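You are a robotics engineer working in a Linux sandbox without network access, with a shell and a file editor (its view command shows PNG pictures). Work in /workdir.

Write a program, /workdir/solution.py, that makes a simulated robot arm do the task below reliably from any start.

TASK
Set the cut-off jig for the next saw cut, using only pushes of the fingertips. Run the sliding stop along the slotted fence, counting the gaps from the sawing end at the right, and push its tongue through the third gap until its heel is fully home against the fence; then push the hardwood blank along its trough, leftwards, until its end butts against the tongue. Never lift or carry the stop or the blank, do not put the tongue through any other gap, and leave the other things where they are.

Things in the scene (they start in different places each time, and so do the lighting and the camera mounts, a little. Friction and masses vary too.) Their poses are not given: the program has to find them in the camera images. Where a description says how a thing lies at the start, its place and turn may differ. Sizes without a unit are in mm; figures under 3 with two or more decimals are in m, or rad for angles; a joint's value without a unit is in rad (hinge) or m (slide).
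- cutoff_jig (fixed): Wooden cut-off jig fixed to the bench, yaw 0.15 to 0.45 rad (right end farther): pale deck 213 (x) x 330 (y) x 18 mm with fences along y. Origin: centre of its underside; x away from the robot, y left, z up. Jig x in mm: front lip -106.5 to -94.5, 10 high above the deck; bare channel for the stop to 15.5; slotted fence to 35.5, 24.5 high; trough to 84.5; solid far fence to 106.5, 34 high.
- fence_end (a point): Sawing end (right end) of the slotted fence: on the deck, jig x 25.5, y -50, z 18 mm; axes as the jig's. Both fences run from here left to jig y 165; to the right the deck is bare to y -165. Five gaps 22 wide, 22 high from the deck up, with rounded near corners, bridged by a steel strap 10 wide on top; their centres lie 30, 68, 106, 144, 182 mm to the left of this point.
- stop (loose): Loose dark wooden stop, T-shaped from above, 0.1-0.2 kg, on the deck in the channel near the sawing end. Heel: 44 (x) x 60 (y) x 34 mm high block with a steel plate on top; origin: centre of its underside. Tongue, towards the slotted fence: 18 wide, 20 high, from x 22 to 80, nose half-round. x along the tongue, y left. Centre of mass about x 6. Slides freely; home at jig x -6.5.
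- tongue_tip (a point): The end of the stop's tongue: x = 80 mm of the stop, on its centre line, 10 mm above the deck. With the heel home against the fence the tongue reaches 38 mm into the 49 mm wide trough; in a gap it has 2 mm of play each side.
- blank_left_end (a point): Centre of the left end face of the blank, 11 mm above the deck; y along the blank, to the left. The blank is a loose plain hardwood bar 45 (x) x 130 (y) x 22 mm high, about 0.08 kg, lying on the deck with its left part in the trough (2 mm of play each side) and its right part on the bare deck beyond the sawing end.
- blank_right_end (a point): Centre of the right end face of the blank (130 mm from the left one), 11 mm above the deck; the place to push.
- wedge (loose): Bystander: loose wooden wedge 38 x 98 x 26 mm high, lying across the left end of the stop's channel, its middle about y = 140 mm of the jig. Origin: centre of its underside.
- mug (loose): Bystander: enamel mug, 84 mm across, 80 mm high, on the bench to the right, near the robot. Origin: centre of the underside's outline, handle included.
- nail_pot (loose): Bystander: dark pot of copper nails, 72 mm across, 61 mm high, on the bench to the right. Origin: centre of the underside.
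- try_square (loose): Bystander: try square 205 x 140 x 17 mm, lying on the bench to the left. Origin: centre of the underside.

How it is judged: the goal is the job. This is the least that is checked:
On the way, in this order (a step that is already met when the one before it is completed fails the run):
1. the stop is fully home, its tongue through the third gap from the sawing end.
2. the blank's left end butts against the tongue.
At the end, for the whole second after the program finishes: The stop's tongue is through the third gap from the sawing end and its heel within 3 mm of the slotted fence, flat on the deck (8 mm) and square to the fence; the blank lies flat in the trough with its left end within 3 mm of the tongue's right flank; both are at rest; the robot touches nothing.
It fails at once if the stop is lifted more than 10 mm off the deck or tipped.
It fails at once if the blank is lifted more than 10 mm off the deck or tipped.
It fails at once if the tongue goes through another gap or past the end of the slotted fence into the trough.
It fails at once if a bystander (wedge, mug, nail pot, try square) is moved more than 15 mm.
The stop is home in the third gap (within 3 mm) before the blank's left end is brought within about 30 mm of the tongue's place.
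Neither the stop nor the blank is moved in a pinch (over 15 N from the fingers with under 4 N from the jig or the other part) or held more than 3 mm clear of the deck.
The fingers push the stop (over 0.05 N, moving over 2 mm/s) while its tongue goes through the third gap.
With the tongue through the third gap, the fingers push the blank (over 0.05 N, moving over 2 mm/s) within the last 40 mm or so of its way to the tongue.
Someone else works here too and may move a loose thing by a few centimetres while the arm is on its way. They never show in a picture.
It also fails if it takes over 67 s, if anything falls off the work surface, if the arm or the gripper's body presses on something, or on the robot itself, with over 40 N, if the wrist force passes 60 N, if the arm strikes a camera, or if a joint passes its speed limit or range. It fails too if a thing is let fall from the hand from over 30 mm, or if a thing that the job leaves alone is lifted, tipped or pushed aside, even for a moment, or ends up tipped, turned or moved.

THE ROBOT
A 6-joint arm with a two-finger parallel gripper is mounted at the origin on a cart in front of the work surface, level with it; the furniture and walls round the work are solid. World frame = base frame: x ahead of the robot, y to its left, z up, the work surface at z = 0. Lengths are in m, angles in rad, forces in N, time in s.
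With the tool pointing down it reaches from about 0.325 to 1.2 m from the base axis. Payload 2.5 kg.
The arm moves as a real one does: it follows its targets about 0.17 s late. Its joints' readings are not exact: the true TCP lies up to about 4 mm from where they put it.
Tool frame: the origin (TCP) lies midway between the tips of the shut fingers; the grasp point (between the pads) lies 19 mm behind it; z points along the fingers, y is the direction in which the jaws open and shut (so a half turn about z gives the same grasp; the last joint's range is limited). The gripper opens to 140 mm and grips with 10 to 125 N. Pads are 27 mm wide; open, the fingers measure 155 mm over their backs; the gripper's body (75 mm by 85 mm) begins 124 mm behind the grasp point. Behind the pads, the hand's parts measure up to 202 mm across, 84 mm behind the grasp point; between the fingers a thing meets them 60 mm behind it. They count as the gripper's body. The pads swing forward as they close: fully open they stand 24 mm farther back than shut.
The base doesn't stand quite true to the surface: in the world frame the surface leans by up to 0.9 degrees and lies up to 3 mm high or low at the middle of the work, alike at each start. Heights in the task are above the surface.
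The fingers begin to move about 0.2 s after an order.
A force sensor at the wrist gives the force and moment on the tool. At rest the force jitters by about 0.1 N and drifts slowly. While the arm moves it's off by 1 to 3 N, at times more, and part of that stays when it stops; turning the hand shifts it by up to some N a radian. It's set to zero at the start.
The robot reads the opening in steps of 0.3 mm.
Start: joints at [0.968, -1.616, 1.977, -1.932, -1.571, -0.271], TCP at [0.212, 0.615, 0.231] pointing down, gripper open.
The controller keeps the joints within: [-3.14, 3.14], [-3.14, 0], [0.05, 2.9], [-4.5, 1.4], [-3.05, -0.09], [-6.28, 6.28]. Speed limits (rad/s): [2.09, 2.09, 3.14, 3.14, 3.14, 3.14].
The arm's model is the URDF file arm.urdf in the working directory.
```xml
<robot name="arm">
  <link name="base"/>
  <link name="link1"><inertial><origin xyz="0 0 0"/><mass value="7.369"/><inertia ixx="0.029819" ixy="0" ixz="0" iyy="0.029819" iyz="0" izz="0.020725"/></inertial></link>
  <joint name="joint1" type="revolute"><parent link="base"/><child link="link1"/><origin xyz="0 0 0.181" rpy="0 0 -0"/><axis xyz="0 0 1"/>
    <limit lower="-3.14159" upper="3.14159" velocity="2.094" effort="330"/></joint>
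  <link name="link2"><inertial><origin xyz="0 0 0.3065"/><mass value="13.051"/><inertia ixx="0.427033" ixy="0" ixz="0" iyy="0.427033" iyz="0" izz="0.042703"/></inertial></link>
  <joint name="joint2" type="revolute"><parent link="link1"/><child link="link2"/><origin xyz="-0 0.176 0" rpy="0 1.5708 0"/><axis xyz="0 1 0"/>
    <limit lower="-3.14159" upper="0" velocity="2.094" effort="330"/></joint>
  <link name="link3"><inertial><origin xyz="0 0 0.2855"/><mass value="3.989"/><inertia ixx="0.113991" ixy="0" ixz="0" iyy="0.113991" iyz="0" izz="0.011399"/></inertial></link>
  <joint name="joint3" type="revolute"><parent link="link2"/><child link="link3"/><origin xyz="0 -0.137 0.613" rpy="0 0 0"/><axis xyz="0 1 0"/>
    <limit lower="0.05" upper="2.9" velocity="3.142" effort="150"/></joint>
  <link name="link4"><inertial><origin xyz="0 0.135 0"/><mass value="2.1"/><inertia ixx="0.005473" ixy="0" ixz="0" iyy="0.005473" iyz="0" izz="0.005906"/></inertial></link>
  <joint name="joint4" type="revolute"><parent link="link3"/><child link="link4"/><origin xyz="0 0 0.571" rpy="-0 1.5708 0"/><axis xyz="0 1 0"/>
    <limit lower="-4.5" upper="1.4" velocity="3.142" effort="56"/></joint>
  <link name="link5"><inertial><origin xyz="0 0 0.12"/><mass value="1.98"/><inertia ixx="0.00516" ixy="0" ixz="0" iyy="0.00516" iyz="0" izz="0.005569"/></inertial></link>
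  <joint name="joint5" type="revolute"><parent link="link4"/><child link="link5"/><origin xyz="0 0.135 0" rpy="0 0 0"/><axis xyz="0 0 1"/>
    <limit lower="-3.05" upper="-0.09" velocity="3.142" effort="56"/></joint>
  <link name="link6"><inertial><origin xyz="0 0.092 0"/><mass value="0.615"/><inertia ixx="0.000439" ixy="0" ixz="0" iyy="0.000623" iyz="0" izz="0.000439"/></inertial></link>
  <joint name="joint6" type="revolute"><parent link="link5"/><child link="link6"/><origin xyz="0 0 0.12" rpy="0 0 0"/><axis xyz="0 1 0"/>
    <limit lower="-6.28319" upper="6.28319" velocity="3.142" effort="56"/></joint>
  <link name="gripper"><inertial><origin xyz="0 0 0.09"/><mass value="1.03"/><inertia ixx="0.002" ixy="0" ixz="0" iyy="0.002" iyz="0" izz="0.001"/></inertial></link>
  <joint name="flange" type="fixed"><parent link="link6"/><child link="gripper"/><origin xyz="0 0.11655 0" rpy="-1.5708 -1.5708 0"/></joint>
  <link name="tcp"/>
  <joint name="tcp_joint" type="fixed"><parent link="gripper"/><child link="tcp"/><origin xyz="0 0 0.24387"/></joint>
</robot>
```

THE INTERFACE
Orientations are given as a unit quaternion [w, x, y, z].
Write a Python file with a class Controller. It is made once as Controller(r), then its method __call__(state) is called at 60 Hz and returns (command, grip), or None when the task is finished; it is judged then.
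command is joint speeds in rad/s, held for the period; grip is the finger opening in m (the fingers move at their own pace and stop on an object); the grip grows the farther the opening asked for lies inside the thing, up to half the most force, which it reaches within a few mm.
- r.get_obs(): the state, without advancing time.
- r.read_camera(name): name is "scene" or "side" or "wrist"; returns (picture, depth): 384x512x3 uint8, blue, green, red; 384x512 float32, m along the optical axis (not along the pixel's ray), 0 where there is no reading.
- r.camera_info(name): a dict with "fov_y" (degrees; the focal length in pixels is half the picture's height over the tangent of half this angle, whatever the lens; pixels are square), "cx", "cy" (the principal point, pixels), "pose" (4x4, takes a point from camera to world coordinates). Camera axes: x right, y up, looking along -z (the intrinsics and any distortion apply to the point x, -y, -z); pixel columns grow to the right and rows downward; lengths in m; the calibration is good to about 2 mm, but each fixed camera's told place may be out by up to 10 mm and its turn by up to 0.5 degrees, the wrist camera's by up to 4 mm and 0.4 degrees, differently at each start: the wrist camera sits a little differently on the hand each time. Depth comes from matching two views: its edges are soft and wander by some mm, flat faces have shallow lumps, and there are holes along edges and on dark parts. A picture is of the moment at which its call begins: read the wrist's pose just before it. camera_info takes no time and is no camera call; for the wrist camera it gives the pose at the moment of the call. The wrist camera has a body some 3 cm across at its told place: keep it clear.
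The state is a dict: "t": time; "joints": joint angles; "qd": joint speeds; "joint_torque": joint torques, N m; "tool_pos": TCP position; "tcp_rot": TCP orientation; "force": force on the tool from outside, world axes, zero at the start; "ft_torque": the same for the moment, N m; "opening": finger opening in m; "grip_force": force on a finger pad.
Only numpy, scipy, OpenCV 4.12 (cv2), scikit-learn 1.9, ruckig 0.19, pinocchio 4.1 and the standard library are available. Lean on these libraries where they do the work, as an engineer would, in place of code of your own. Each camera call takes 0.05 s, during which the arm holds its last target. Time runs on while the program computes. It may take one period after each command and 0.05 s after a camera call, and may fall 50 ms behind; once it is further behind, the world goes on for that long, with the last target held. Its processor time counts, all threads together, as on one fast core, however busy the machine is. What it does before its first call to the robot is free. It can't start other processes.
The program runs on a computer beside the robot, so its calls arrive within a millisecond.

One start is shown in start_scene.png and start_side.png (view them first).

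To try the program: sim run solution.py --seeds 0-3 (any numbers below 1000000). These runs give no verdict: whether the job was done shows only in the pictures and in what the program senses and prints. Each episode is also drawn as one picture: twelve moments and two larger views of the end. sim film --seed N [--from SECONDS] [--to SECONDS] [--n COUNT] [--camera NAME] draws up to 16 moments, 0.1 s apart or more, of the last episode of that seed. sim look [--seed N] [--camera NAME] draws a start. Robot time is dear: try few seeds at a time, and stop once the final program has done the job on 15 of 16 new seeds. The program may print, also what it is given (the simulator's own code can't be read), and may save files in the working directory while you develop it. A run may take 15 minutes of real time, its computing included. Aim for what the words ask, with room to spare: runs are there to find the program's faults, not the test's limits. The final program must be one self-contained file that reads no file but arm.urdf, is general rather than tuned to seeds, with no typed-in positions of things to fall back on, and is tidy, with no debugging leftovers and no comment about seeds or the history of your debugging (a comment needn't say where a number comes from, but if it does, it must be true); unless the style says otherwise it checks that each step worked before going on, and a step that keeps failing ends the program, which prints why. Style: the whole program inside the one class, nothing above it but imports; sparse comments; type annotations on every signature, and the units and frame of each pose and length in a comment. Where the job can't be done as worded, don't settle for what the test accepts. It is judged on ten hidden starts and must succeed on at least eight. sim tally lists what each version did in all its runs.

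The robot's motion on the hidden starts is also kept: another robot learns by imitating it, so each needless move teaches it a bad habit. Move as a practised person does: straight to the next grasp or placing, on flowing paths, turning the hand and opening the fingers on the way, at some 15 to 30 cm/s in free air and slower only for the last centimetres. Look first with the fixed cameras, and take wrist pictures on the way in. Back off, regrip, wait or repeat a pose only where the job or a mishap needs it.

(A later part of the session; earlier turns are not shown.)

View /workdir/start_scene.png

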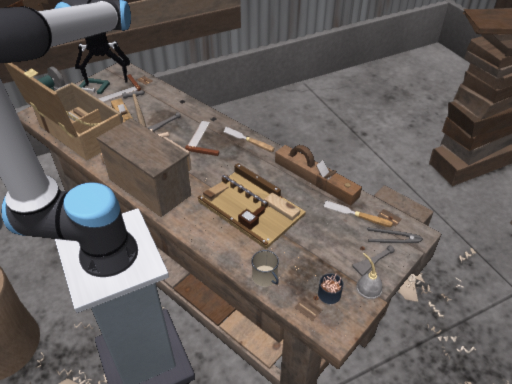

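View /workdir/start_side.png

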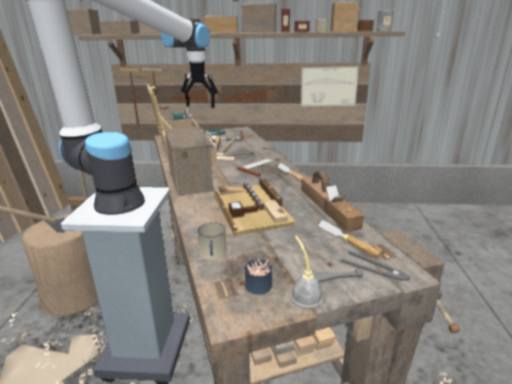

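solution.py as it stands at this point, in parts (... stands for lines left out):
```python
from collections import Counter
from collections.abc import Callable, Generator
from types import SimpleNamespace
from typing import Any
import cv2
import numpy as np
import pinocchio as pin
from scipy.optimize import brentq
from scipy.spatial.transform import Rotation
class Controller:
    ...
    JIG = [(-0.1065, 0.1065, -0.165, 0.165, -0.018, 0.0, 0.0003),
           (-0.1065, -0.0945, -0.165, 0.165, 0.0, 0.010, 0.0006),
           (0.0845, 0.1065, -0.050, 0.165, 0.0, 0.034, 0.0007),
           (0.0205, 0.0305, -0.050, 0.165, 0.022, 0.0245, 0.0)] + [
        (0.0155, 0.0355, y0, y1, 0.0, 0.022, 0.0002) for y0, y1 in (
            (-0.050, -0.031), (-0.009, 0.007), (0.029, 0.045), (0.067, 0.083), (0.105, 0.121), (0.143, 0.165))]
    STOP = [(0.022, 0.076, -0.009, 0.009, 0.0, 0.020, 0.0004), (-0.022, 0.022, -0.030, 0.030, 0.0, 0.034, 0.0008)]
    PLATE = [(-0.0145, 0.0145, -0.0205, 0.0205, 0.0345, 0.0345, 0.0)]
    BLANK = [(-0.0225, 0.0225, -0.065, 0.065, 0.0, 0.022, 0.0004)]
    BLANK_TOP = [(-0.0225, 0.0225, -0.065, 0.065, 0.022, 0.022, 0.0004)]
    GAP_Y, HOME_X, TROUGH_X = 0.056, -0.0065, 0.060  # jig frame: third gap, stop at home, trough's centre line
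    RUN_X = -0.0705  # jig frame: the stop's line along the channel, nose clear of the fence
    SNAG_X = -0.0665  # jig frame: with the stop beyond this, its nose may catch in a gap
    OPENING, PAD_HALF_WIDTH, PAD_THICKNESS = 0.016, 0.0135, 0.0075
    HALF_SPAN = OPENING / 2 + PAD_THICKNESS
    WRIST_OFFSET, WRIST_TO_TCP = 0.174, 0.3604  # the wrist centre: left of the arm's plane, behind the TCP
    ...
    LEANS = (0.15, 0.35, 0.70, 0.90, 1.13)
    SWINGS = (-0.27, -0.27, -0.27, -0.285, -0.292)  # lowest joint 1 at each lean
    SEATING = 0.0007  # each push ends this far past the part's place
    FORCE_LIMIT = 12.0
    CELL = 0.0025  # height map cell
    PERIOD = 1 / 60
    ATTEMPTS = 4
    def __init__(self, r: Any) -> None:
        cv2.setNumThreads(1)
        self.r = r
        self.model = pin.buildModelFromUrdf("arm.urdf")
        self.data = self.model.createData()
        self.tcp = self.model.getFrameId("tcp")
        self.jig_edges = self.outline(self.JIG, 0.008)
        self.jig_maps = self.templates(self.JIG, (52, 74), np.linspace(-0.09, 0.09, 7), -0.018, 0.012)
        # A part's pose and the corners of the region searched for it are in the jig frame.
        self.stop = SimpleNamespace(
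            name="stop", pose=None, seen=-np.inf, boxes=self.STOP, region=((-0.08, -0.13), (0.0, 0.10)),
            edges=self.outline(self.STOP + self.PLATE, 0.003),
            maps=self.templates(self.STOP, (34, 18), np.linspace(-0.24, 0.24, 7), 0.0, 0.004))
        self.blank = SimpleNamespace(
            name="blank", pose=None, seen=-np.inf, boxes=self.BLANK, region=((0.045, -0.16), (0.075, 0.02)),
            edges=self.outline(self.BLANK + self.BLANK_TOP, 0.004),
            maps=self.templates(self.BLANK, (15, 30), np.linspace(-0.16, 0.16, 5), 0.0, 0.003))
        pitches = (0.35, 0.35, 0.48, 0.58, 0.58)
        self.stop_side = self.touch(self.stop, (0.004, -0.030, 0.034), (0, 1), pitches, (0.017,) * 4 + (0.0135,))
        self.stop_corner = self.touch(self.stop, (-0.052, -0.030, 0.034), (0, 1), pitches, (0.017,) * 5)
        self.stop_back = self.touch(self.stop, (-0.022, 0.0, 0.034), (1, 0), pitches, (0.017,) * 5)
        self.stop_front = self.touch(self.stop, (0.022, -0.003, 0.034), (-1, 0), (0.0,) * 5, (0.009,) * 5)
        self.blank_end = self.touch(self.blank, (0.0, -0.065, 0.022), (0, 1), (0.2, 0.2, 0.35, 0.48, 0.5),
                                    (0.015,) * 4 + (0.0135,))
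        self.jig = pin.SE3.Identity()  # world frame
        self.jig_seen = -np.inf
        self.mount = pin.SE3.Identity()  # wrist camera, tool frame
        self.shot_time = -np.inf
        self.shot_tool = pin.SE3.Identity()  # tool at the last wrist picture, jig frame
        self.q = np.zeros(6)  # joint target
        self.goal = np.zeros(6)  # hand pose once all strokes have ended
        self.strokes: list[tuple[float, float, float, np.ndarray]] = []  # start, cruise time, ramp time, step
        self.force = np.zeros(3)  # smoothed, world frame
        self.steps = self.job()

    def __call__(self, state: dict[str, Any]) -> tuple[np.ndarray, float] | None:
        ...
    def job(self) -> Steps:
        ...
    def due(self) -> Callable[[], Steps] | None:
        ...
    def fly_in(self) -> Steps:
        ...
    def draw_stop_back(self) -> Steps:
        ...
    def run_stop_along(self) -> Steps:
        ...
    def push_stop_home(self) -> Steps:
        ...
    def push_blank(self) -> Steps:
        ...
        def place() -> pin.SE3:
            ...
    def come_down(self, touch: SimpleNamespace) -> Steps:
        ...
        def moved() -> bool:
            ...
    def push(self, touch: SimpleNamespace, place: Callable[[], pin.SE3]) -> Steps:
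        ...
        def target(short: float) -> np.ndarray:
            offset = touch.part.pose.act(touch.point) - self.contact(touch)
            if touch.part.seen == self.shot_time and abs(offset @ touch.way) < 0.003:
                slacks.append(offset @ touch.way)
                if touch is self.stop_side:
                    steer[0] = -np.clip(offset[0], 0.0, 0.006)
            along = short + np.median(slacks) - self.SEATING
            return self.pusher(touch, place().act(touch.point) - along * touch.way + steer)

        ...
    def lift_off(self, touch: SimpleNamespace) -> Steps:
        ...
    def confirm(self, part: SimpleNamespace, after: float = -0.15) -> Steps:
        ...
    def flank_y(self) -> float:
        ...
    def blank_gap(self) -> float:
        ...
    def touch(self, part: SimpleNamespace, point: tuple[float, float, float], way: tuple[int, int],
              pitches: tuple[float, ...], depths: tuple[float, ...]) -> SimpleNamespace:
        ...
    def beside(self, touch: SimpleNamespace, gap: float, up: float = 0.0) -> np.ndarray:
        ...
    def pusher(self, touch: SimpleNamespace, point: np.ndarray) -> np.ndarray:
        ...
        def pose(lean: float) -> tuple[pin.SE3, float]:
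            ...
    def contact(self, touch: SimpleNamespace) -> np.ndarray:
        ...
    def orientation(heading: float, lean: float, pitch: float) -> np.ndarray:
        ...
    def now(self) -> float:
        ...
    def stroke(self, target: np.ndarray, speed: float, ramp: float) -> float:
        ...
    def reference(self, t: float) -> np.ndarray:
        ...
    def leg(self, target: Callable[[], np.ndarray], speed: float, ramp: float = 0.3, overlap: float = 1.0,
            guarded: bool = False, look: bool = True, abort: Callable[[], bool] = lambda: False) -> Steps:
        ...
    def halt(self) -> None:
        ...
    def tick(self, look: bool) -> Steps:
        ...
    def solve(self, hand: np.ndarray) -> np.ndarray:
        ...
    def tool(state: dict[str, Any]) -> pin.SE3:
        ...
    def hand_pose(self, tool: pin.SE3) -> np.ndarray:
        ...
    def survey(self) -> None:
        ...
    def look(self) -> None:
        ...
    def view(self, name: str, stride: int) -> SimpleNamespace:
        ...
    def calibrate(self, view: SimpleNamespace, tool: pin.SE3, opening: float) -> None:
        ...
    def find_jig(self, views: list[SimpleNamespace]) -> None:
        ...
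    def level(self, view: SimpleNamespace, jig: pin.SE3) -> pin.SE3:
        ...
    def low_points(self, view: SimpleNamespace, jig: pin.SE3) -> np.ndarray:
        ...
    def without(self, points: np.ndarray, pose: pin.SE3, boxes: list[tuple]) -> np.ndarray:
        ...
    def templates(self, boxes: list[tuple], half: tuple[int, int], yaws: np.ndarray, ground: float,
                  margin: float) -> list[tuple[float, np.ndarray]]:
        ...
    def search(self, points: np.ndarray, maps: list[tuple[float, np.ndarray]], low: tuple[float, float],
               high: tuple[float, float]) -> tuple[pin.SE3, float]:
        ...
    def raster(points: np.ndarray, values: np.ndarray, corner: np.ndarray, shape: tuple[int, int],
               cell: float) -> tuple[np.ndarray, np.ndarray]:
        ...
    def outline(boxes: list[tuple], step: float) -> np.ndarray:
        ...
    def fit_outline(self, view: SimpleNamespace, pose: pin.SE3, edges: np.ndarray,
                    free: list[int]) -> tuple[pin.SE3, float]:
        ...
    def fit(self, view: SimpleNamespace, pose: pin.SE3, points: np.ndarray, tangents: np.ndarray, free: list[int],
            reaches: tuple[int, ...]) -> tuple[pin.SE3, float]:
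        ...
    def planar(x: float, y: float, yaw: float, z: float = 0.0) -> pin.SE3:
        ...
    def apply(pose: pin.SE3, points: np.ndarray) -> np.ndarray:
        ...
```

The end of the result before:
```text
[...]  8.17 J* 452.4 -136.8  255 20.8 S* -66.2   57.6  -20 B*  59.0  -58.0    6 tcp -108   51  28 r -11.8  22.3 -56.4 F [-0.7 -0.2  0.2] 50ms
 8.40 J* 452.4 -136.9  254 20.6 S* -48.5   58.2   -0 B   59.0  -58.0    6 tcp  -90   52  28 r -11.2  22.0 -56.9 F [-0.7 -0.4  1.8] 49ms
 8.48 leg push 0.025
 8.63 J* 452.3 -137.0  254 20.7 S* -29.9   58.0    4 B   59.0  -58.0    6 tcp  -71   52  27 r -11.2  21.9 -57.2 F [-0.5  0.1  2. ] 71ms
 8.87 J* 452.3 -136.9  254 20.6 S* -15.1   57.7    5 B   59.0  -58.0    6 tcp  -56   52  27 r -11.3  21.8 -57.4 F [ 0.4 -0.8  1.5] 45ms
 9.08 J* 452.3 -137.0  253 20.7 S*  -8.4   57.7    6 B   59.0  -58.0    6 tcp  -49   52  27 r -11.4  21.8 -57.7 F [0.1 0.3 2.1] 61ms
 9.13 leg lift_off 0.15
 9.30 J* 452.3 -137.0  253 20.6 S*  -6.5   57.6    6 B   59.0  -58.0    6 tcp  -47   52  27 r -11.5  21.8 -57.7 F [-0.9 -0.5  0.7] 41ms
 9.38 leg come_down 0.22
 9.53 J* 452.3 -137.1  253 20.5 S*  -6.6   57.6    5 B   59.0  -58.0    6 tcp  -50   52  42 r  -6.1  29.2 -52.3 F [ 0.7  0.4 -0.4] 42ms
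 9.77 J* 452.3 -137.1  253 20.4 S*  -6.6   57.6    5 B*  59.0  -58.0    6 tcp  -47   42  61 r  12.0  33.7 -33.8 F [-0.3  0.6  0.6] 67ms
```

```bash
cd /workdir; sed -i 's/self.touch(self.stop, (0.004, -0.030/self.touch(self.stop, (0.0065, -0.030/; s/np.clip(offset\[0\], 0.0, 0.006)/np.clip(offset[0], 0.0, 0.005)/' solution.py; awk 'length>120{print FILENAME": "FNR}' solution.py; sed -n 1,480p solution.py
```

```text
solution.py: 424
solution.py: 526
from collections import Counter
from collections.abc import Callable, Generator
from types import SimpleNamespace
from typing import Any

import cv2
import numpy as np
import pinocchio as pin
from scipy.optimize import brentq
from scipy.spatial.transform import Rotation


class Controller:
    """Sets the cut-off jig with three fingertip pushes: stop along, stop home, blank up to the tongue.

    Lengths are in m, angles in rad, times in s, forces in N.
    Jig frame: the jig's axes, origin at the centre of the deck's top face.
    Hand pose: TCP x, y, z in the world frame, then heading, lean to the left and pitch away from the robot.
    """

    Steps = Generator[tuple[np.ndarray, float], None, Any]

    # Boxes in each thing's own frame: x0, x1, y0, y1, z0, z1, and how far rounding sets the edges in.
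    JIG = [(-0.1065, 0.1065, -0.165, 0.165, -0.018, 0.0, 0.0003),
           (-0.1065, -0.0945, -0.165, 0.165, 0.0, 0.010, 0.0006),
           (0.0845, 0.1065, -0.050, 0.165, 0.0, 0.034, 0.0007),
           (0.0205, 0.0305, -0.050, 0.165, 0.022, 0.0245, 0.0)] + [
        (0.0155, 0.0355, y0, y1, 0.0, 0.022, 0.0002) for y0, y1 in (
            (-0.050, -0.031), (-0.009, 0.007), (0.029, 0.045), (0.067, 0.083), (0.105, 0.121), (0.143, 0.165))]
    STOP = [(0.022, 0.076, -0.009, 0.009, 0.0, 0.020, 0.0004), (-0.022, 0.022, -0.030, 0.030, 0.0, 0.034, 0.0008)]
    PLATE = [(-0.0145, 0.0145, -0.0205, 0.0205, 0.0345, 0.0345, 0.0)]
    BLANK = [(-0.0225, 0.0225, -0.065, 0.065, 0.0, 0.022, 0.0004)]
    BLANK_TOP = [(-0.0225, 0.0225, -0.065, 0.065, 0.022, 0.022, 0.0004)]

    GAP_Y, HOME_X, TROUGH_X = 0.056, -0.0065, 0.060  # jig frame: third gap, stop at home, trough's centre line
    RUN_X = -0.0705  # jig frame: the stop's line along the channel, nose clear of the fence
    SNAG_X = -0.0665  # jig frame: with the stop beyond this, its nose may catch in a gap
    OPENING, PAD_HALF_WIDTH, PAD_THICKNESS = 0.016, 0.0135, 0.0075
    HALF_SPAN = OPENING / 2 + PAD_THICKNESS
    WRIST_OFFSET, WRIST_TO_TCP = 0.174, 0.3604  # the wrist centre: left of the arm's plane, behind the TCP
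    # The shoulder meets the nail cabinet at joint 1 = about -0.31, so the hand leans to reach further right.
    # As it leans it also pitches away from the robot, which keeps the wrist above the cabinet.
    LEANS = (0.15, 0.35, 0.70, 0.90, 1.13)
    SWINGS = (-0.27, -0.27, -0.27, -0.285, -0.292)  # lowest joint 1 at each lean
    SEATING = 0.0007  # each push ends this far past the part's place
    FORCE_LIMIT = 12.0
    CELL = 0.0025  # height map cell
    PERIOD = 1 / 60
    ATTEMPTS = 4

    def __init__(self, r: Any) -> None:
        cv2.setNumThreads(1)
        self.r = r
        self.model = pin.buildModelFromUrdf("arm.urdf")
        self.data = self.model.createData()
        self.tcp = self.model.getFrameId("tcp")
        self.jig_edges = self.outline(self.JIG, 0.008)
        self.jig_maps = self.templates(self.JIG, (52, 74), np.linspace(-0.09, 0.09, 7), -0.018, 0.012)
        # A part's pose and the corners of the region searched for it are in the jig frame.
        self.stop = SimpleNamespace(
            name="stop", pose=None, seen=-np.inf, boxes=self.STOP, region=((-0.08, -0.13), (0.0, 0.10)),
            edges=self.outline(self.STOP + self.PLATE, 0.003),
            maps=self.templates(self.STOP, (34, 18), np.linspace(-0.24, 0.24, 7), 0.0, 0.004))
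        self.blank = SimpleNamespace(
            name="blank", pose=None, seen=-np.inf, boxes=self.BLANK, region=((0.045, -0.16), (0.075, 0.02)),
            edges=self.outline(self.BLANK + self.BLANK_TOP, 0.004),
            maps=self.templates(self.BLANK, (15, 30), np.linspace(-0.16, 0.16, 5), 0.0, 0.003))
        pitches = (0.35, 0.35, 0.48, 0.58, 0.58)
        self.stop_side = self.touch(self.stop, (0.0065, -0.030, 0.034), (0, 1), pitches, (0.017,) * 4 + (0.0135,))
        self.stop_corner = self.touch(self.stop, (-0.052, -0.030, 0.034), (0, 1), pitches, (0.017,) * 5)
        self.stop_back = self.touch(self.stop, (-0.022, 0.0, 0.034), (1, 0), pitches, (0.017,) * 5)
        self.stop_front = self.touch(self.stop, (0.022, -0.003, 0.034), (-1, 0), (0.0,) * 5, (0.009,) * 5)
        self.blank_end = self.touch(self.blank, (0.0, -0.065, 0.022), (0, 1), (0.2, 0.2, 0.35, 0.48, 0.5),
                                    (0.015,) * 4 + (0.0135,))
        self.jig = pin.SE3.Identity()  # world frame
        self.jig_seen = -np.inf
        self.mount = pin.SE3.Identity()  # wrist camera, tool frame
        self.shot_time = -np.inf
        self.shot_tool = pin.SE3.Identity()  # tool at the last wrist picture, jig frame
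        self.q = np.zeros(6)  # joint target
        self.goal = np.zeros(6)  # hand pose once all strokes have ended
        self.strokes: list[tuple[float, float, float, np.ndarray]] = []  # start, cruise time, ramp time, step
        self.force = np.zeros(3)  # smoothed, world frame
        self.steps = self.job()

    def __call__(self, state: dict[str, Any]) -> tuple[np.ndarray, float] | None:
        self.force += 0.3 * (state["force"] - self.force)
        try:
            return next(self.steps, None)
        except RuntimeError as why:
            print(f"Gave up at {state['t']:.1f} s: {why}")
            return None

    # The job

    def job(self) -> Steps:
        self.survey()
        yield from self.fly_in()
        tries = Counter()
        while step := self.due():
            tries[step] += 1
            if tries[step] > self.ATTEMPTS:
                raise RuntimeError(f"could not {step.__name__.replace('_', ' ')} in {self.ATTEMPTS} attempts")
            yield from step()
        print(f"Done: heel {1e3 * (self.HOME_X - self.stop.pose.translation[0]):.1f} mm from the fence, "
              f"blank {1e3 * self.blank_gap():.1f} mm from the tongue, as seen by the wrist camera")

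    def due(self) -> Callable[[], Steps] | None:
        """The step that the last pictures call for."""
        heel, nose = self.stop.pose.translation, self.stop.pose.act(np.array([0.07, 0.0, 0.0]))
        if abs(nose[1] - self.GAP_Y) > 0.006 or abs(heel[1] - self.GAP_Y) > 0.008:
            return self.draw_stop_back if heel[0] > self.SNAG_X else self.run_stop_along
        if heel[0] < self.HOME_X - 0.002:
            return self.push_stop_home
        return self.push_blank if self.blank_gap() > 0.0015 else None

    def fly_in(self) -> Steps:
        """Keep the starting height, above the cabinet, as far as the jig's left end."""
        over = 0.6 * self.beside(self.stop_side, -0.02, 0.05) + 0.4 * self.goal
        over[:3] = *self.jig.act(np.array([0.0, 0.17, 0.0]))[:2], self.goal[2]
        yield from self.leg(lambda: over, 0.28, ramp=0.6, look=False)

    def draw_stop_back(self) -> Steps:
        """Free the nose from the mouth of a wrong gap: push the heel's front, above the tongue."""
        if (yield from self.come_down(self.stop_front)):
            place = self.planar(self.RUN_X, self.stop.pose.translation[1], 0.0)
            yield from self.push(self.stop_front, lambda: place)
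            yield from self.lift_off(self.stop_front)

    def run_stop_along(self) -> Steps:
        if self.stop.pose.translation[1] > self.GAP_Y + 0.003:
            raise RuntimeError("the stop lies to the left of the third gap")
        if not (yield from self.come_down(self.stop_side)):
            return
        if (yield from self.push(self.stop_side, lambda: self.planar(self.RUN_X, self.GAP_Y, 0.0))):
            yield from self.leg(lambda: self.beside(self.stop_corner, 0.008), 0.15)
            yield from self.confirm(self.stop)
        else:
            yield from self.lift_off(self.stop_side)

    def push_stop_home(self) -> Steps:
        if self.jig.actInv(self.goal[:3])[2] > 0.034:
            if not (yield from self.come_down(self.stop_back)):
                return
        elif not (yield from self.leg(lambda: self.beside(self.stop_back, 0.010), 0.13, guarded=True)):
            yield from self.lift_off(self.stop_back)
            return
        if self.due() == self.push_stop_home:
            yield from self.push(self.stop_back, lambda: self.planar(self.HOME_X, self.GAP_Y + 0.001, 0.0))
        yield from self.lift_off(self.stop_back)

    def push_blank(self) -> Steps:
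        flanks = {self.stop.seen: self.flank_y()}

        def place() -> pin.SE3:
            flanks[self.stop.seen] = self.flank_y()
            return self.planar(self.TROUGH_X, np.median(list(flanks.values())) - 0.065, 0.0)

        if (yield from self.come_down(self.blank_end)):
            yield from self.push(self.blank_end, place)
            yield from self.lift_off(self.blank_end)
            # Rising further over the blank brings the tongue into view.
            yield from self.leg(lambda: self.beside(self.blank_end, -0.045, 0.07), 0.16, overlap=0.0)
            yield from self.confirm(self.blank, after=0.12)
            yield from self.confirm(self.stop)

    def come_down(self, touch: SimpleNamespace) -> Steps:
        """Bring the fingertips down beside the part, following it if it is moved; False if they stay up."""
        part, step = touch.part, self.due()
        yield from self.leg(lambda: self.beside(touch, 0.009, 0.05), 0.22, ramp=0.45, overlap=0.5)
        yield from self.confirm(part)
        if self.due() != step:
            return False
        start = part.pose.translation.copy()

        def moved() -> bool:
            return np.linalg.norm(part.pose.translation - start) > 0.009

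        if (yield from self.leg(lambda: self.beside(touch, 0.009), 0.13, guarded=True, abort=moved)):
            return True
        yield from self.lift_off(touch)
        return False

    def push(self, touch: SimpleNamespace, place: Callable[[], pin.SE3]) -> Steps:
        """Push the part to its place (jig frame), the last centimetre slowly; False if something resisted."""
        slacks = [0.0, 0.0]  # gaps seen between fingers and part while pushing
        steer = np.zeros(3)  # jig frame: makes up for the running stop's slip towards the fence

        def target(short: float) -> np.ndarray:
            offset = touch.part.pose.act(touch.point) - self.contact(touch)
            if touch.part.seen == self.shot_time and abs(offset @ touch.way) < 0.003:
                slacks.append(offset @ touch.way)
                if touch is self.stop_side:
                    steer[0] = -np.clip(offset[0], 0.0, 0.005)
            along = short + np.median(slacks) - self.SEATING
            return self.pusher(touch, place().act(touch.point) - along * touch.way + steer)

        if np.linalg.norm((target(0.0) - self.goal)[:3]) > 0.025:
            if not (yield from self.leg(lambda: target(0.010), 0.08, ramp=0.35, guarded=True)):
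                return False
        return (yield from self.leg(lambda: target(0.0), 0.025, ramp=0.25, overlap=0.0, guarded=True))

    def lift_off(self, touch: SimpleNamespace) -> Steps:
        """Rise clear of the jig while drawing away from the part, and see where it was left."""
        target = self.goal + np.r_[self.jig.rotation @ ((0.0, 0.0, 0.036) - 0.006 * touch.way), 0.0, 0.0, 0.0]
        yield from self.leg(lambda: target, 0.15)
        yield from self.confirm(touch.part)

    def confirm(self, part: SimpleNamespace, after: float = -0.15) -> Steps:
        """Go on only with a sight of the part from later than `after` from now."""
        start = self.now()
        while part.seen < start + after:
            if self.now() > start + 2.0:
                raise RuntimeError(f"cannot see the {part.name}")
            yield from self.tick(look=True)

    def flank_y(self) -> float:
        """Jig y of the tongue's right flank in the trough."""
        return min(self.stop.pose.act(np.array([x, -0.009, 0.0]))[1] for x in (0.044, 0.071))

    def blank_gap(self) -> float:
        return self.flank_y() - self.blank.pose.translation[1] - 0.065

    # Hand poses

    def touch(self, part: SimpleNamespace, point: tuple[float, float, float], way: tuple[int, int],
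              pitches: tuple[float, ...], depths: tuple[float, ...]) -> SimpleNamespace:
        """How a part is pushed: along y with both fingers' sides, or along x with one finger's back.

        point: on the part's top edge, its own frame. way: direction of the push, jig frame.
        At each of LEANS, the hand's pitch and how deep its lowest pad corner is below that edge.
        """
        face = (way[1] * self.PAD_HALF_WIDTH, way[0] * self.HALF_SPAN, 0.0)  # mid tip edge, tool frame
        return SimpleNamespace(part=part, point=np.array(point), way=np.array([*way, 0.0]), face=np.array(face),
                               pitches=pitches, depths=depths)

    def beside(self, touch: SimpleNamespace, gap: float, up: float = 0.0) -> np.ndarray:
        """Hand pose with the fingers `gap` short of the part and `up` above pushing height."""
        return self.pusher(touch, touch.part.pose.act(touch.point) - gap * touch.way + (0.0, 0.0, up))

    def pusher(self, touch: SimpleNamespace, point: np.ndarray) -> np.ndarray:
        """The least leaning hand pose that has its pushing face on `point` (jig frame), square to the push."""
        point, yaw = self.jig.act(point), pin.rpy.matrixToRpy(self.jig.rotation)[2]

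        def pose(lean: float) -> tuple[pin.SE3, float]:
            """The tool (world frame) at this lean, and its wrist centre's room to spare to the right."""
            pitch, depth, swing = (np.interp(lean, self.LEANS, v) for v in (touch.pitches, touch.depths, self.SWINGS))
            if touch.way[1]:
                turn = self.orientation(yaw, lean, pitch)
            else:
                turn = self.orientation(yaw, 0.0, pitch) @ pin.rpy.rpyToMatrix(0.0, -lean, 0.0)
            face = turn @ touch.face
            lowest = -self.PAD_HALF_WIDTH * abs(turn[2, 0]) - self.HALF_SPAN * abs(turn[2, 1])
            tcp = point - face - turn[:, 2] * (depth + lowest - face[2]) / turn[2, 2]
            x, y, _ = tcp - self.WRIST_TO_TCP * turn[:, 2]
            return pin.SE3(turn, tcp), y * np.cos(swing) - x * np.sin(swing) - self.WRIST_OFFSET

        lean = self.LEANS[0]
        if pose(lean)[1] < 0:
            if pose(self.LEANS[-1])[1] < 0:
                raise RuntimeError(f"the {touch.part.name} is out of reach without striking the cabinet")
            lean = brentq(lambda angle: pose(angle)[1], lean, self.LEANS[-1], xtol=1e-3)
        return self.hand_pose(pose(lean)[0])

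    def contact(self, touch: SimpleNamespace) -> np.ndarray:
        """Where the pushing face's centre line crossed the part's top at the last picture, jig frame."""
        tip, axis = self.shot_tool.act(touch.face), self.shot_tool.rotation[:, 2]
        return tip + axis * (touch.point[2] - tip[2]) / axis[2]

    @staticmethod
    def orientation(heading: float, lean: float, pitch: float) -> np.ndarray:
        """Tool axes in the world frame; all zero is fingers down, camera to the left."""
        down = np.array([[0.0, 1.0, 0.0], [1.0, 0.0, 0.0], [0.0, 0.0, -1.0]])
        return Rotation.from_euler("ZXY", [heading, -lean, pitch]).as_matrix() @ down

    # Motion: overlapping straight strokes, which add up to a rounded path

    def now(self) -> float:
        return self.r.get_obs()["t"]

    def stroke(self, target: np.ndarray, speed: float, ramp: float) -> float:
        """Add a stroke from the present goal to the target hand pose; returns when it starts to slow."""
        step = target - self.goal
        cruise = max(np.linalg.norm(step[:3]) / speed, np.linalg.norm(step[3:]) / 0.9, 0.05)
        self.strokes.append((self.now(), cruise, ramp, step))
        self.goal = target.copy()
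        return self.now() + cruise

    def reference(self, t: float) -> np.ndarray:
        """Hand pose at time t."""
        pose = self.goal.copy()
        for start, cruise, ramp, step in self.strokes:
            u = np.maximum([t - start, t - start - cruise], 0.0) / ramp
            area = np.where(u < 1, u ** 3 - u ** 4 / 2, u - 0.5)
            pose -= step * (1 - (area[0] - area[1]) * ramp / cruise)
        return pose

    def leg(self, target: Callable[[], np.ndarray], speed: float, ramp: float = 0.3, overlap: float = 1.0,
            guarded: bool = False, look: bool = True, abort: Callable[[], bool] = lambda: False) -> Steps:
        """Head for a hand pose that is revised after each picture; False if a force or `abort` ended it.

        Returns early, so that the next leg blends with the last `overlap` of the slowing down.
        """
        end = self.stroke(target(), speed, ramp) + ramp * (1 - overlap)
        while self.now() < end:
            shot = self.shot_time
            yield from self.tick(look)
            if abort() or guarded and np.linalg.norm(self.force) > self.FORCE_LIMIT:
                self.halt()
                return False
            if self.shot_time > shot:
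                revised = target()
                large = np.linalg.norm((revised - self.goal)[:3]) > 0.004
                slows = self.stroke(revised, min(speed, 0.12), 0.25)
                end = max(end, slows) if large else end
        return True

    def halt(self) -> None:
        """Drop all strokes and ease back to where the hand now is."""
        state = self.r.get_obs()
        self.goal, self.strokes = self.reference(state["t"]), []
        self.stroke(self.hand_pose(self.tool(state)), 0.2, 0.1)

    def tick(self, look: bool) -> Steps:
        t = self.now()
        shoot = look and t > self.shot_time + 0.2
        self.strokes = [s for s in self.strokes if t < sum(s[:3])]
        # The target is held during a picture, so it is first sent half that time ahead.
        q = self.solve(self.reference(t + self.PERIOD + 0.025 * shoot))
        if q[0] < self.SWINGS[-1] - 0.011:
            raise RuntimeError("the shoulder is about to strike the cabinet")
        command = (q - self.q) / self.PERIOD
        command /= max(1.0, np.max(np.abs(command) / (0.85 * self.model.velocityLimit)))
        self.q += command * self.PERIOD
        yield command, self.OPENING
        if shoot:
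            self.look()

    def solve(self, hand: np.ndarray) -> np.ndarray:
        """Joint angles for a hand pose, next to the present target."""
        q, turn = self.q.copy(), self.orientation(*hand[3:])
        for _ in range(2):
            jacobian = pin.computeFrameJacobian(self.model, self.data, q, self.tcp, pin.LOCAL_WORLD_ALIGNED)
            pin.framesForwardKinematics(self.model, self.data, q)
            at = self.data.oMf[self.tcp]
            q += np.linalg.solve(jacobian, np.r_[hand[:3] - at.translation, pin.log3(turn @ at.rotation.T)])
        return q

    @staticmethod
    def tool(state: dict[str, Any]) -> pin.SE3:
        """Tool pose, world frame."""
        return pin.SE3(Rotation.from_quat(state["tcp_rot"], scalar_first=True).as_matrix(), np.array(state["tool_pos"]))

    def hand_pose(self, tool: pin.SE3) -> np.ndarray:
        angles = Rotation.from_matrix(tool.rotation @ self.orientation(0.0, 0.0, 0.0).T).as_euler("ZXY")
        return np.r_[tool.translation, angles * (1, -1, 1)]

    # Seeing

    def survey(self) -> None:
        """Calibrate the wrist camera, and place the jig and its parts roughly with the fixed cameras."""
        state = self.r.get_obs()
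        self.q = np.array(state["joints"])
        self.goal = self.hand_pose(self.tool(state))
        self.calibrate(self.view("wrist", 8), self.tool(state), state["opening"])
        views = [self.view(name, 1) for name in ("scene", "side")]
        self.find_jig(views)
        points = np.vstack([self.low_points(v, self.level(v, self.jig)) for v in views])
        for part, x, length in ((self.stop, self.RUN_X, 0.060), (self.blank, self.TROUGH_X, 0.130)):
            lane = points[abs(points[:, 0] - x) < 0.018]
            ys = np.arange(part.region[0][1], part.region[1][1], 0.003)
            under = abs(lane[:, 1] - ys[:, None]) < length / 2
            heights = under @ lane[:, 2] / np.maximum(under.sum(1), 20)
            if heights.max() < 0.008:
                raise RuntimeError(f"cannot find the {part.name}")
            part.pose = self.planar(x, ys[heights.argmax()], 0.0)
        # Where the cabinet stands close behind the heel's place, the hand pitches further away from it.
        tall = np.vstack([self.apply(self.jig.actInv(v.camera), v.points) for v in views])
        tall = tall[(tall[:, 2] > 0.10) & (tall[:, 2] < 0.25)]
        room = np.sort(np.hypot(tall[:, 0] + 0.11, tall[:, 1] - self.GAP_Y))[:40].max(initial=0.0)
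        for touch in (self.stop_corner, self.stop_back):
            touch.pitches = np.maximum(touch.pitches, np.interp(room, (0.09, 0.15), (0.62, 0.35)))

    def look(self) -> None:
        """Take a wrist picture and update the jig and whichever parts show clearly."""
        state = self.r.get_obs()
        view = self.view("wrist", 2)
        self.shot_time = state["t"]
        view.camera = self.tool(state) * self.mount
        x, y, z = self.apply(self.mount, view.points).T
        fingers = (abs(x) < 0.015) & (z < 0.003) & (abs(y) < 0.018 + 1.5 * np.maximum(-z - 0.035, 0.0))
        view.points = view.points[~fingers]

        deck = self.level(view, self.jig)
        if state["t"] > self.jig_seen + 1.0:
            shift, score = self.search(self.low_points(view, deck), self.jig_maps, (-0.03, -0.03), (0.03, 0.03))
            if score < 1000:
                return
            deck = self.level(view, deck * shift)
        jig, quality = self.fit_outline(view, deck, self.jig_edges, [0, 1, 2, 5])
        if quality < 0.45:
            return
        self.jig, self.jig_seen = jig, state["t"]
        self.shot_tool = jig.actInv(self.tool(state))

        # A ray that gets down to the deck shows empty space where it passes just under the parts' tops.
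        points, eye = self.low_points(view, jig), jig.actInv(view.camera.translation)
        points[:, 2] -= jig.actInv(deck).translation[2]  # the depth's own error
        low = points[:, 2] < 0.016
        points[low] += (eye - points[low]) * (0.018 - points[low, 2:]) / (eye[2] - points[low, 2:])
        points[low, 2] = 0.0
        points = self.without(points, pin.SE3.Identity(), self.JIG[1:3] + [(0.0155, 0.0355, -0.050, 0.165)])
        jacobian = pin.computeFrameJacobian(self.model, self.data, np.array(state["joints"]), self.tcp)
        sharp = np.linalg.norm((jacobian @ state["qd"]).reshape(2, 3), axis=1) @ (1.0, 0.2) < 0.12
        for part, other in ((self.stop, self.blank), (self.blank, self.stop)):
            rough, score = self.search(self.without(points, other.pose, other.boxes), part.maps, *part.region)
            if score < 130:
                continue
            pose, quality = self.fit_outline(view, jig * rough, part.edges, [0, 1, 5])
            if quality < 0.45:
                continue
            # A blurred or partial view only counts if it shows a real move.
            pose = jig.actInv(pose)
            if sharp and score > 220 or part.seen < 0 or np.linalg.norm(pose.translation - part.pose.translation) > 0.004:
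                part.pose = pose
            part.seen = state["t"]

    def view(self, name: str, stride: int) -> SimpleNamespace:
        """A picture, its camera (world frame; x right, y down, z ahead) and its points (camera frame)."""
        info = self.r.camera_info(name)
        image, depth = self.r.read_camera(name)
        focal = depth.shape[0] / 2 / np.tan(np.radians(info["fov_y"]) / 2)
        centre = np.array([info["cx"], info["cy"]])
        rows, cols = np.array(np.nonzero(depth[::stride, ::stride])) * stride
        z = depth[rows, cols]
        return SimpleNamespace(
            focal=focal, centre=centre, camera=pin.SE3(info["pose"] @ np.diag([1.0, -1.0, -1.0, 1.0])),
            image=image.astype(np.float32), far=cv2.dilate(depth, None), near=cv2.erode(depth, None),
            points=np.c_[(cols - centre[0]) / focal * z, (rows - centre[1]) / focal * z, z], pixels=(rows, cols))

    def calibrate(self, view: SimpleNamespace, tool: pin.SE3, opening: float) -> None:
        """Place the wrist camera on the hand by the outlines of the wide open pads (tool frame)."""
        blur = 0.0004  # black edges show this far inside their place
        x, inner, outer = self.PAD_HALF_WIDTH - blur, opening / 2 + blur, opening / 2 + self.PAD_THICKNESS - blur
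        tip, points, tangents = -0.024, [], []
        for side in (-1, 1):
            for u in np.linspace(0.2, 0.8, 8):
                points += [(x, side * (inner + (outer - inner) * u), tip), (x * (2 * u - 1), side * inner, tip),
                           (x, side * outer, tip - 0.04 * u), (-x, side * inner, tip - 0.04 * u)]
                tangents += [(0.0, 1.0, 0.0), (1.0, 0.0, 0.0), (0.0, 0.0, 1.0), (0.0, 0.0, 1.0)]
        view.near[:], view.far[:] = 0.0, np.inf  # nothing hides the pads, and their depth is full of holes
        seen, quality = self.fit(view, tool, np.array(points), np.array(tangents), [0, 1, 2, 5], (10, 6, 3, 2))
        self.mount = (seen if quality > 0.6 else tool).actInv(view.camera)

    def find_jig(self, views: list[SimpleNamespace]) -> None:
        """Match the jig's heights and its deck's yellow against a plan of the bench (world frame)."""
        cell, corner, shape = 0.005, np.array([0.2, -0.5]), (140, 200)
        points = np.vstack([self.apply(v.camera, v.points) for v in views])
        bgr = np.vstack([v.image[v.pixels] for v in views])
        keep = points[:, 2] > -0.03
        points, bgr = points[keep], bgr[keep]
        plans = []
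        for values in (np.minimum(points[:, 2], 0.06), (bgr[:, 1] - bgr[:, 0]) / (bgr.sum(1) + 30)):
            mean, known = self.raster(points, values, corner, shape, cell)
            plans.append(cv2.GaussianBlur(mean, (0, 0), 1) / (cv2.GaussianBlur(known, (0, 0), 1) + 1e-3))
        a, b = np.mgrid[-32:33, -42:43] * cell
        best = (-np.inf,)
        for yaw in np.linspace(0.15, 0.45, 9):
            x, y = a * np.cos(yaw) + b * np.sin(yaw), b * np.cos(yaw) - a * np.sin(yaw)
            deck = (abs(x) < 0.1065) & (abs(y) < 0.165)
            heights = deck * (0.018 + (y > -0.05) * (0.034 * (x > 0.0845) + 0.015 * (abs(x - 0.0255) < 0.01)))
            scores = sum(cv2.matchTemplate(plan, cv2.GaussianBlur(model.astype(np.float32), (0, 0), 1),
                                           cv2.TM_CCOEFF_NORMED) for plan, model in zip(plans, (heights, deck)))
            _, score, _, (j, i) = cv2.minMaxLoc(scores)
            best = max(best, (score, *(corner + cell * np.array([i + 32.5, j + 42.5])), yaw))
        if best[0] < 0.9:
            raise RuntimeError("cannot find the jig")
        self.jig = self.planar(*best[1:], z=0.018)

    def level(self, view: SimpleNamespace, jig: pin.SE3) -> pin.SE3:
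```

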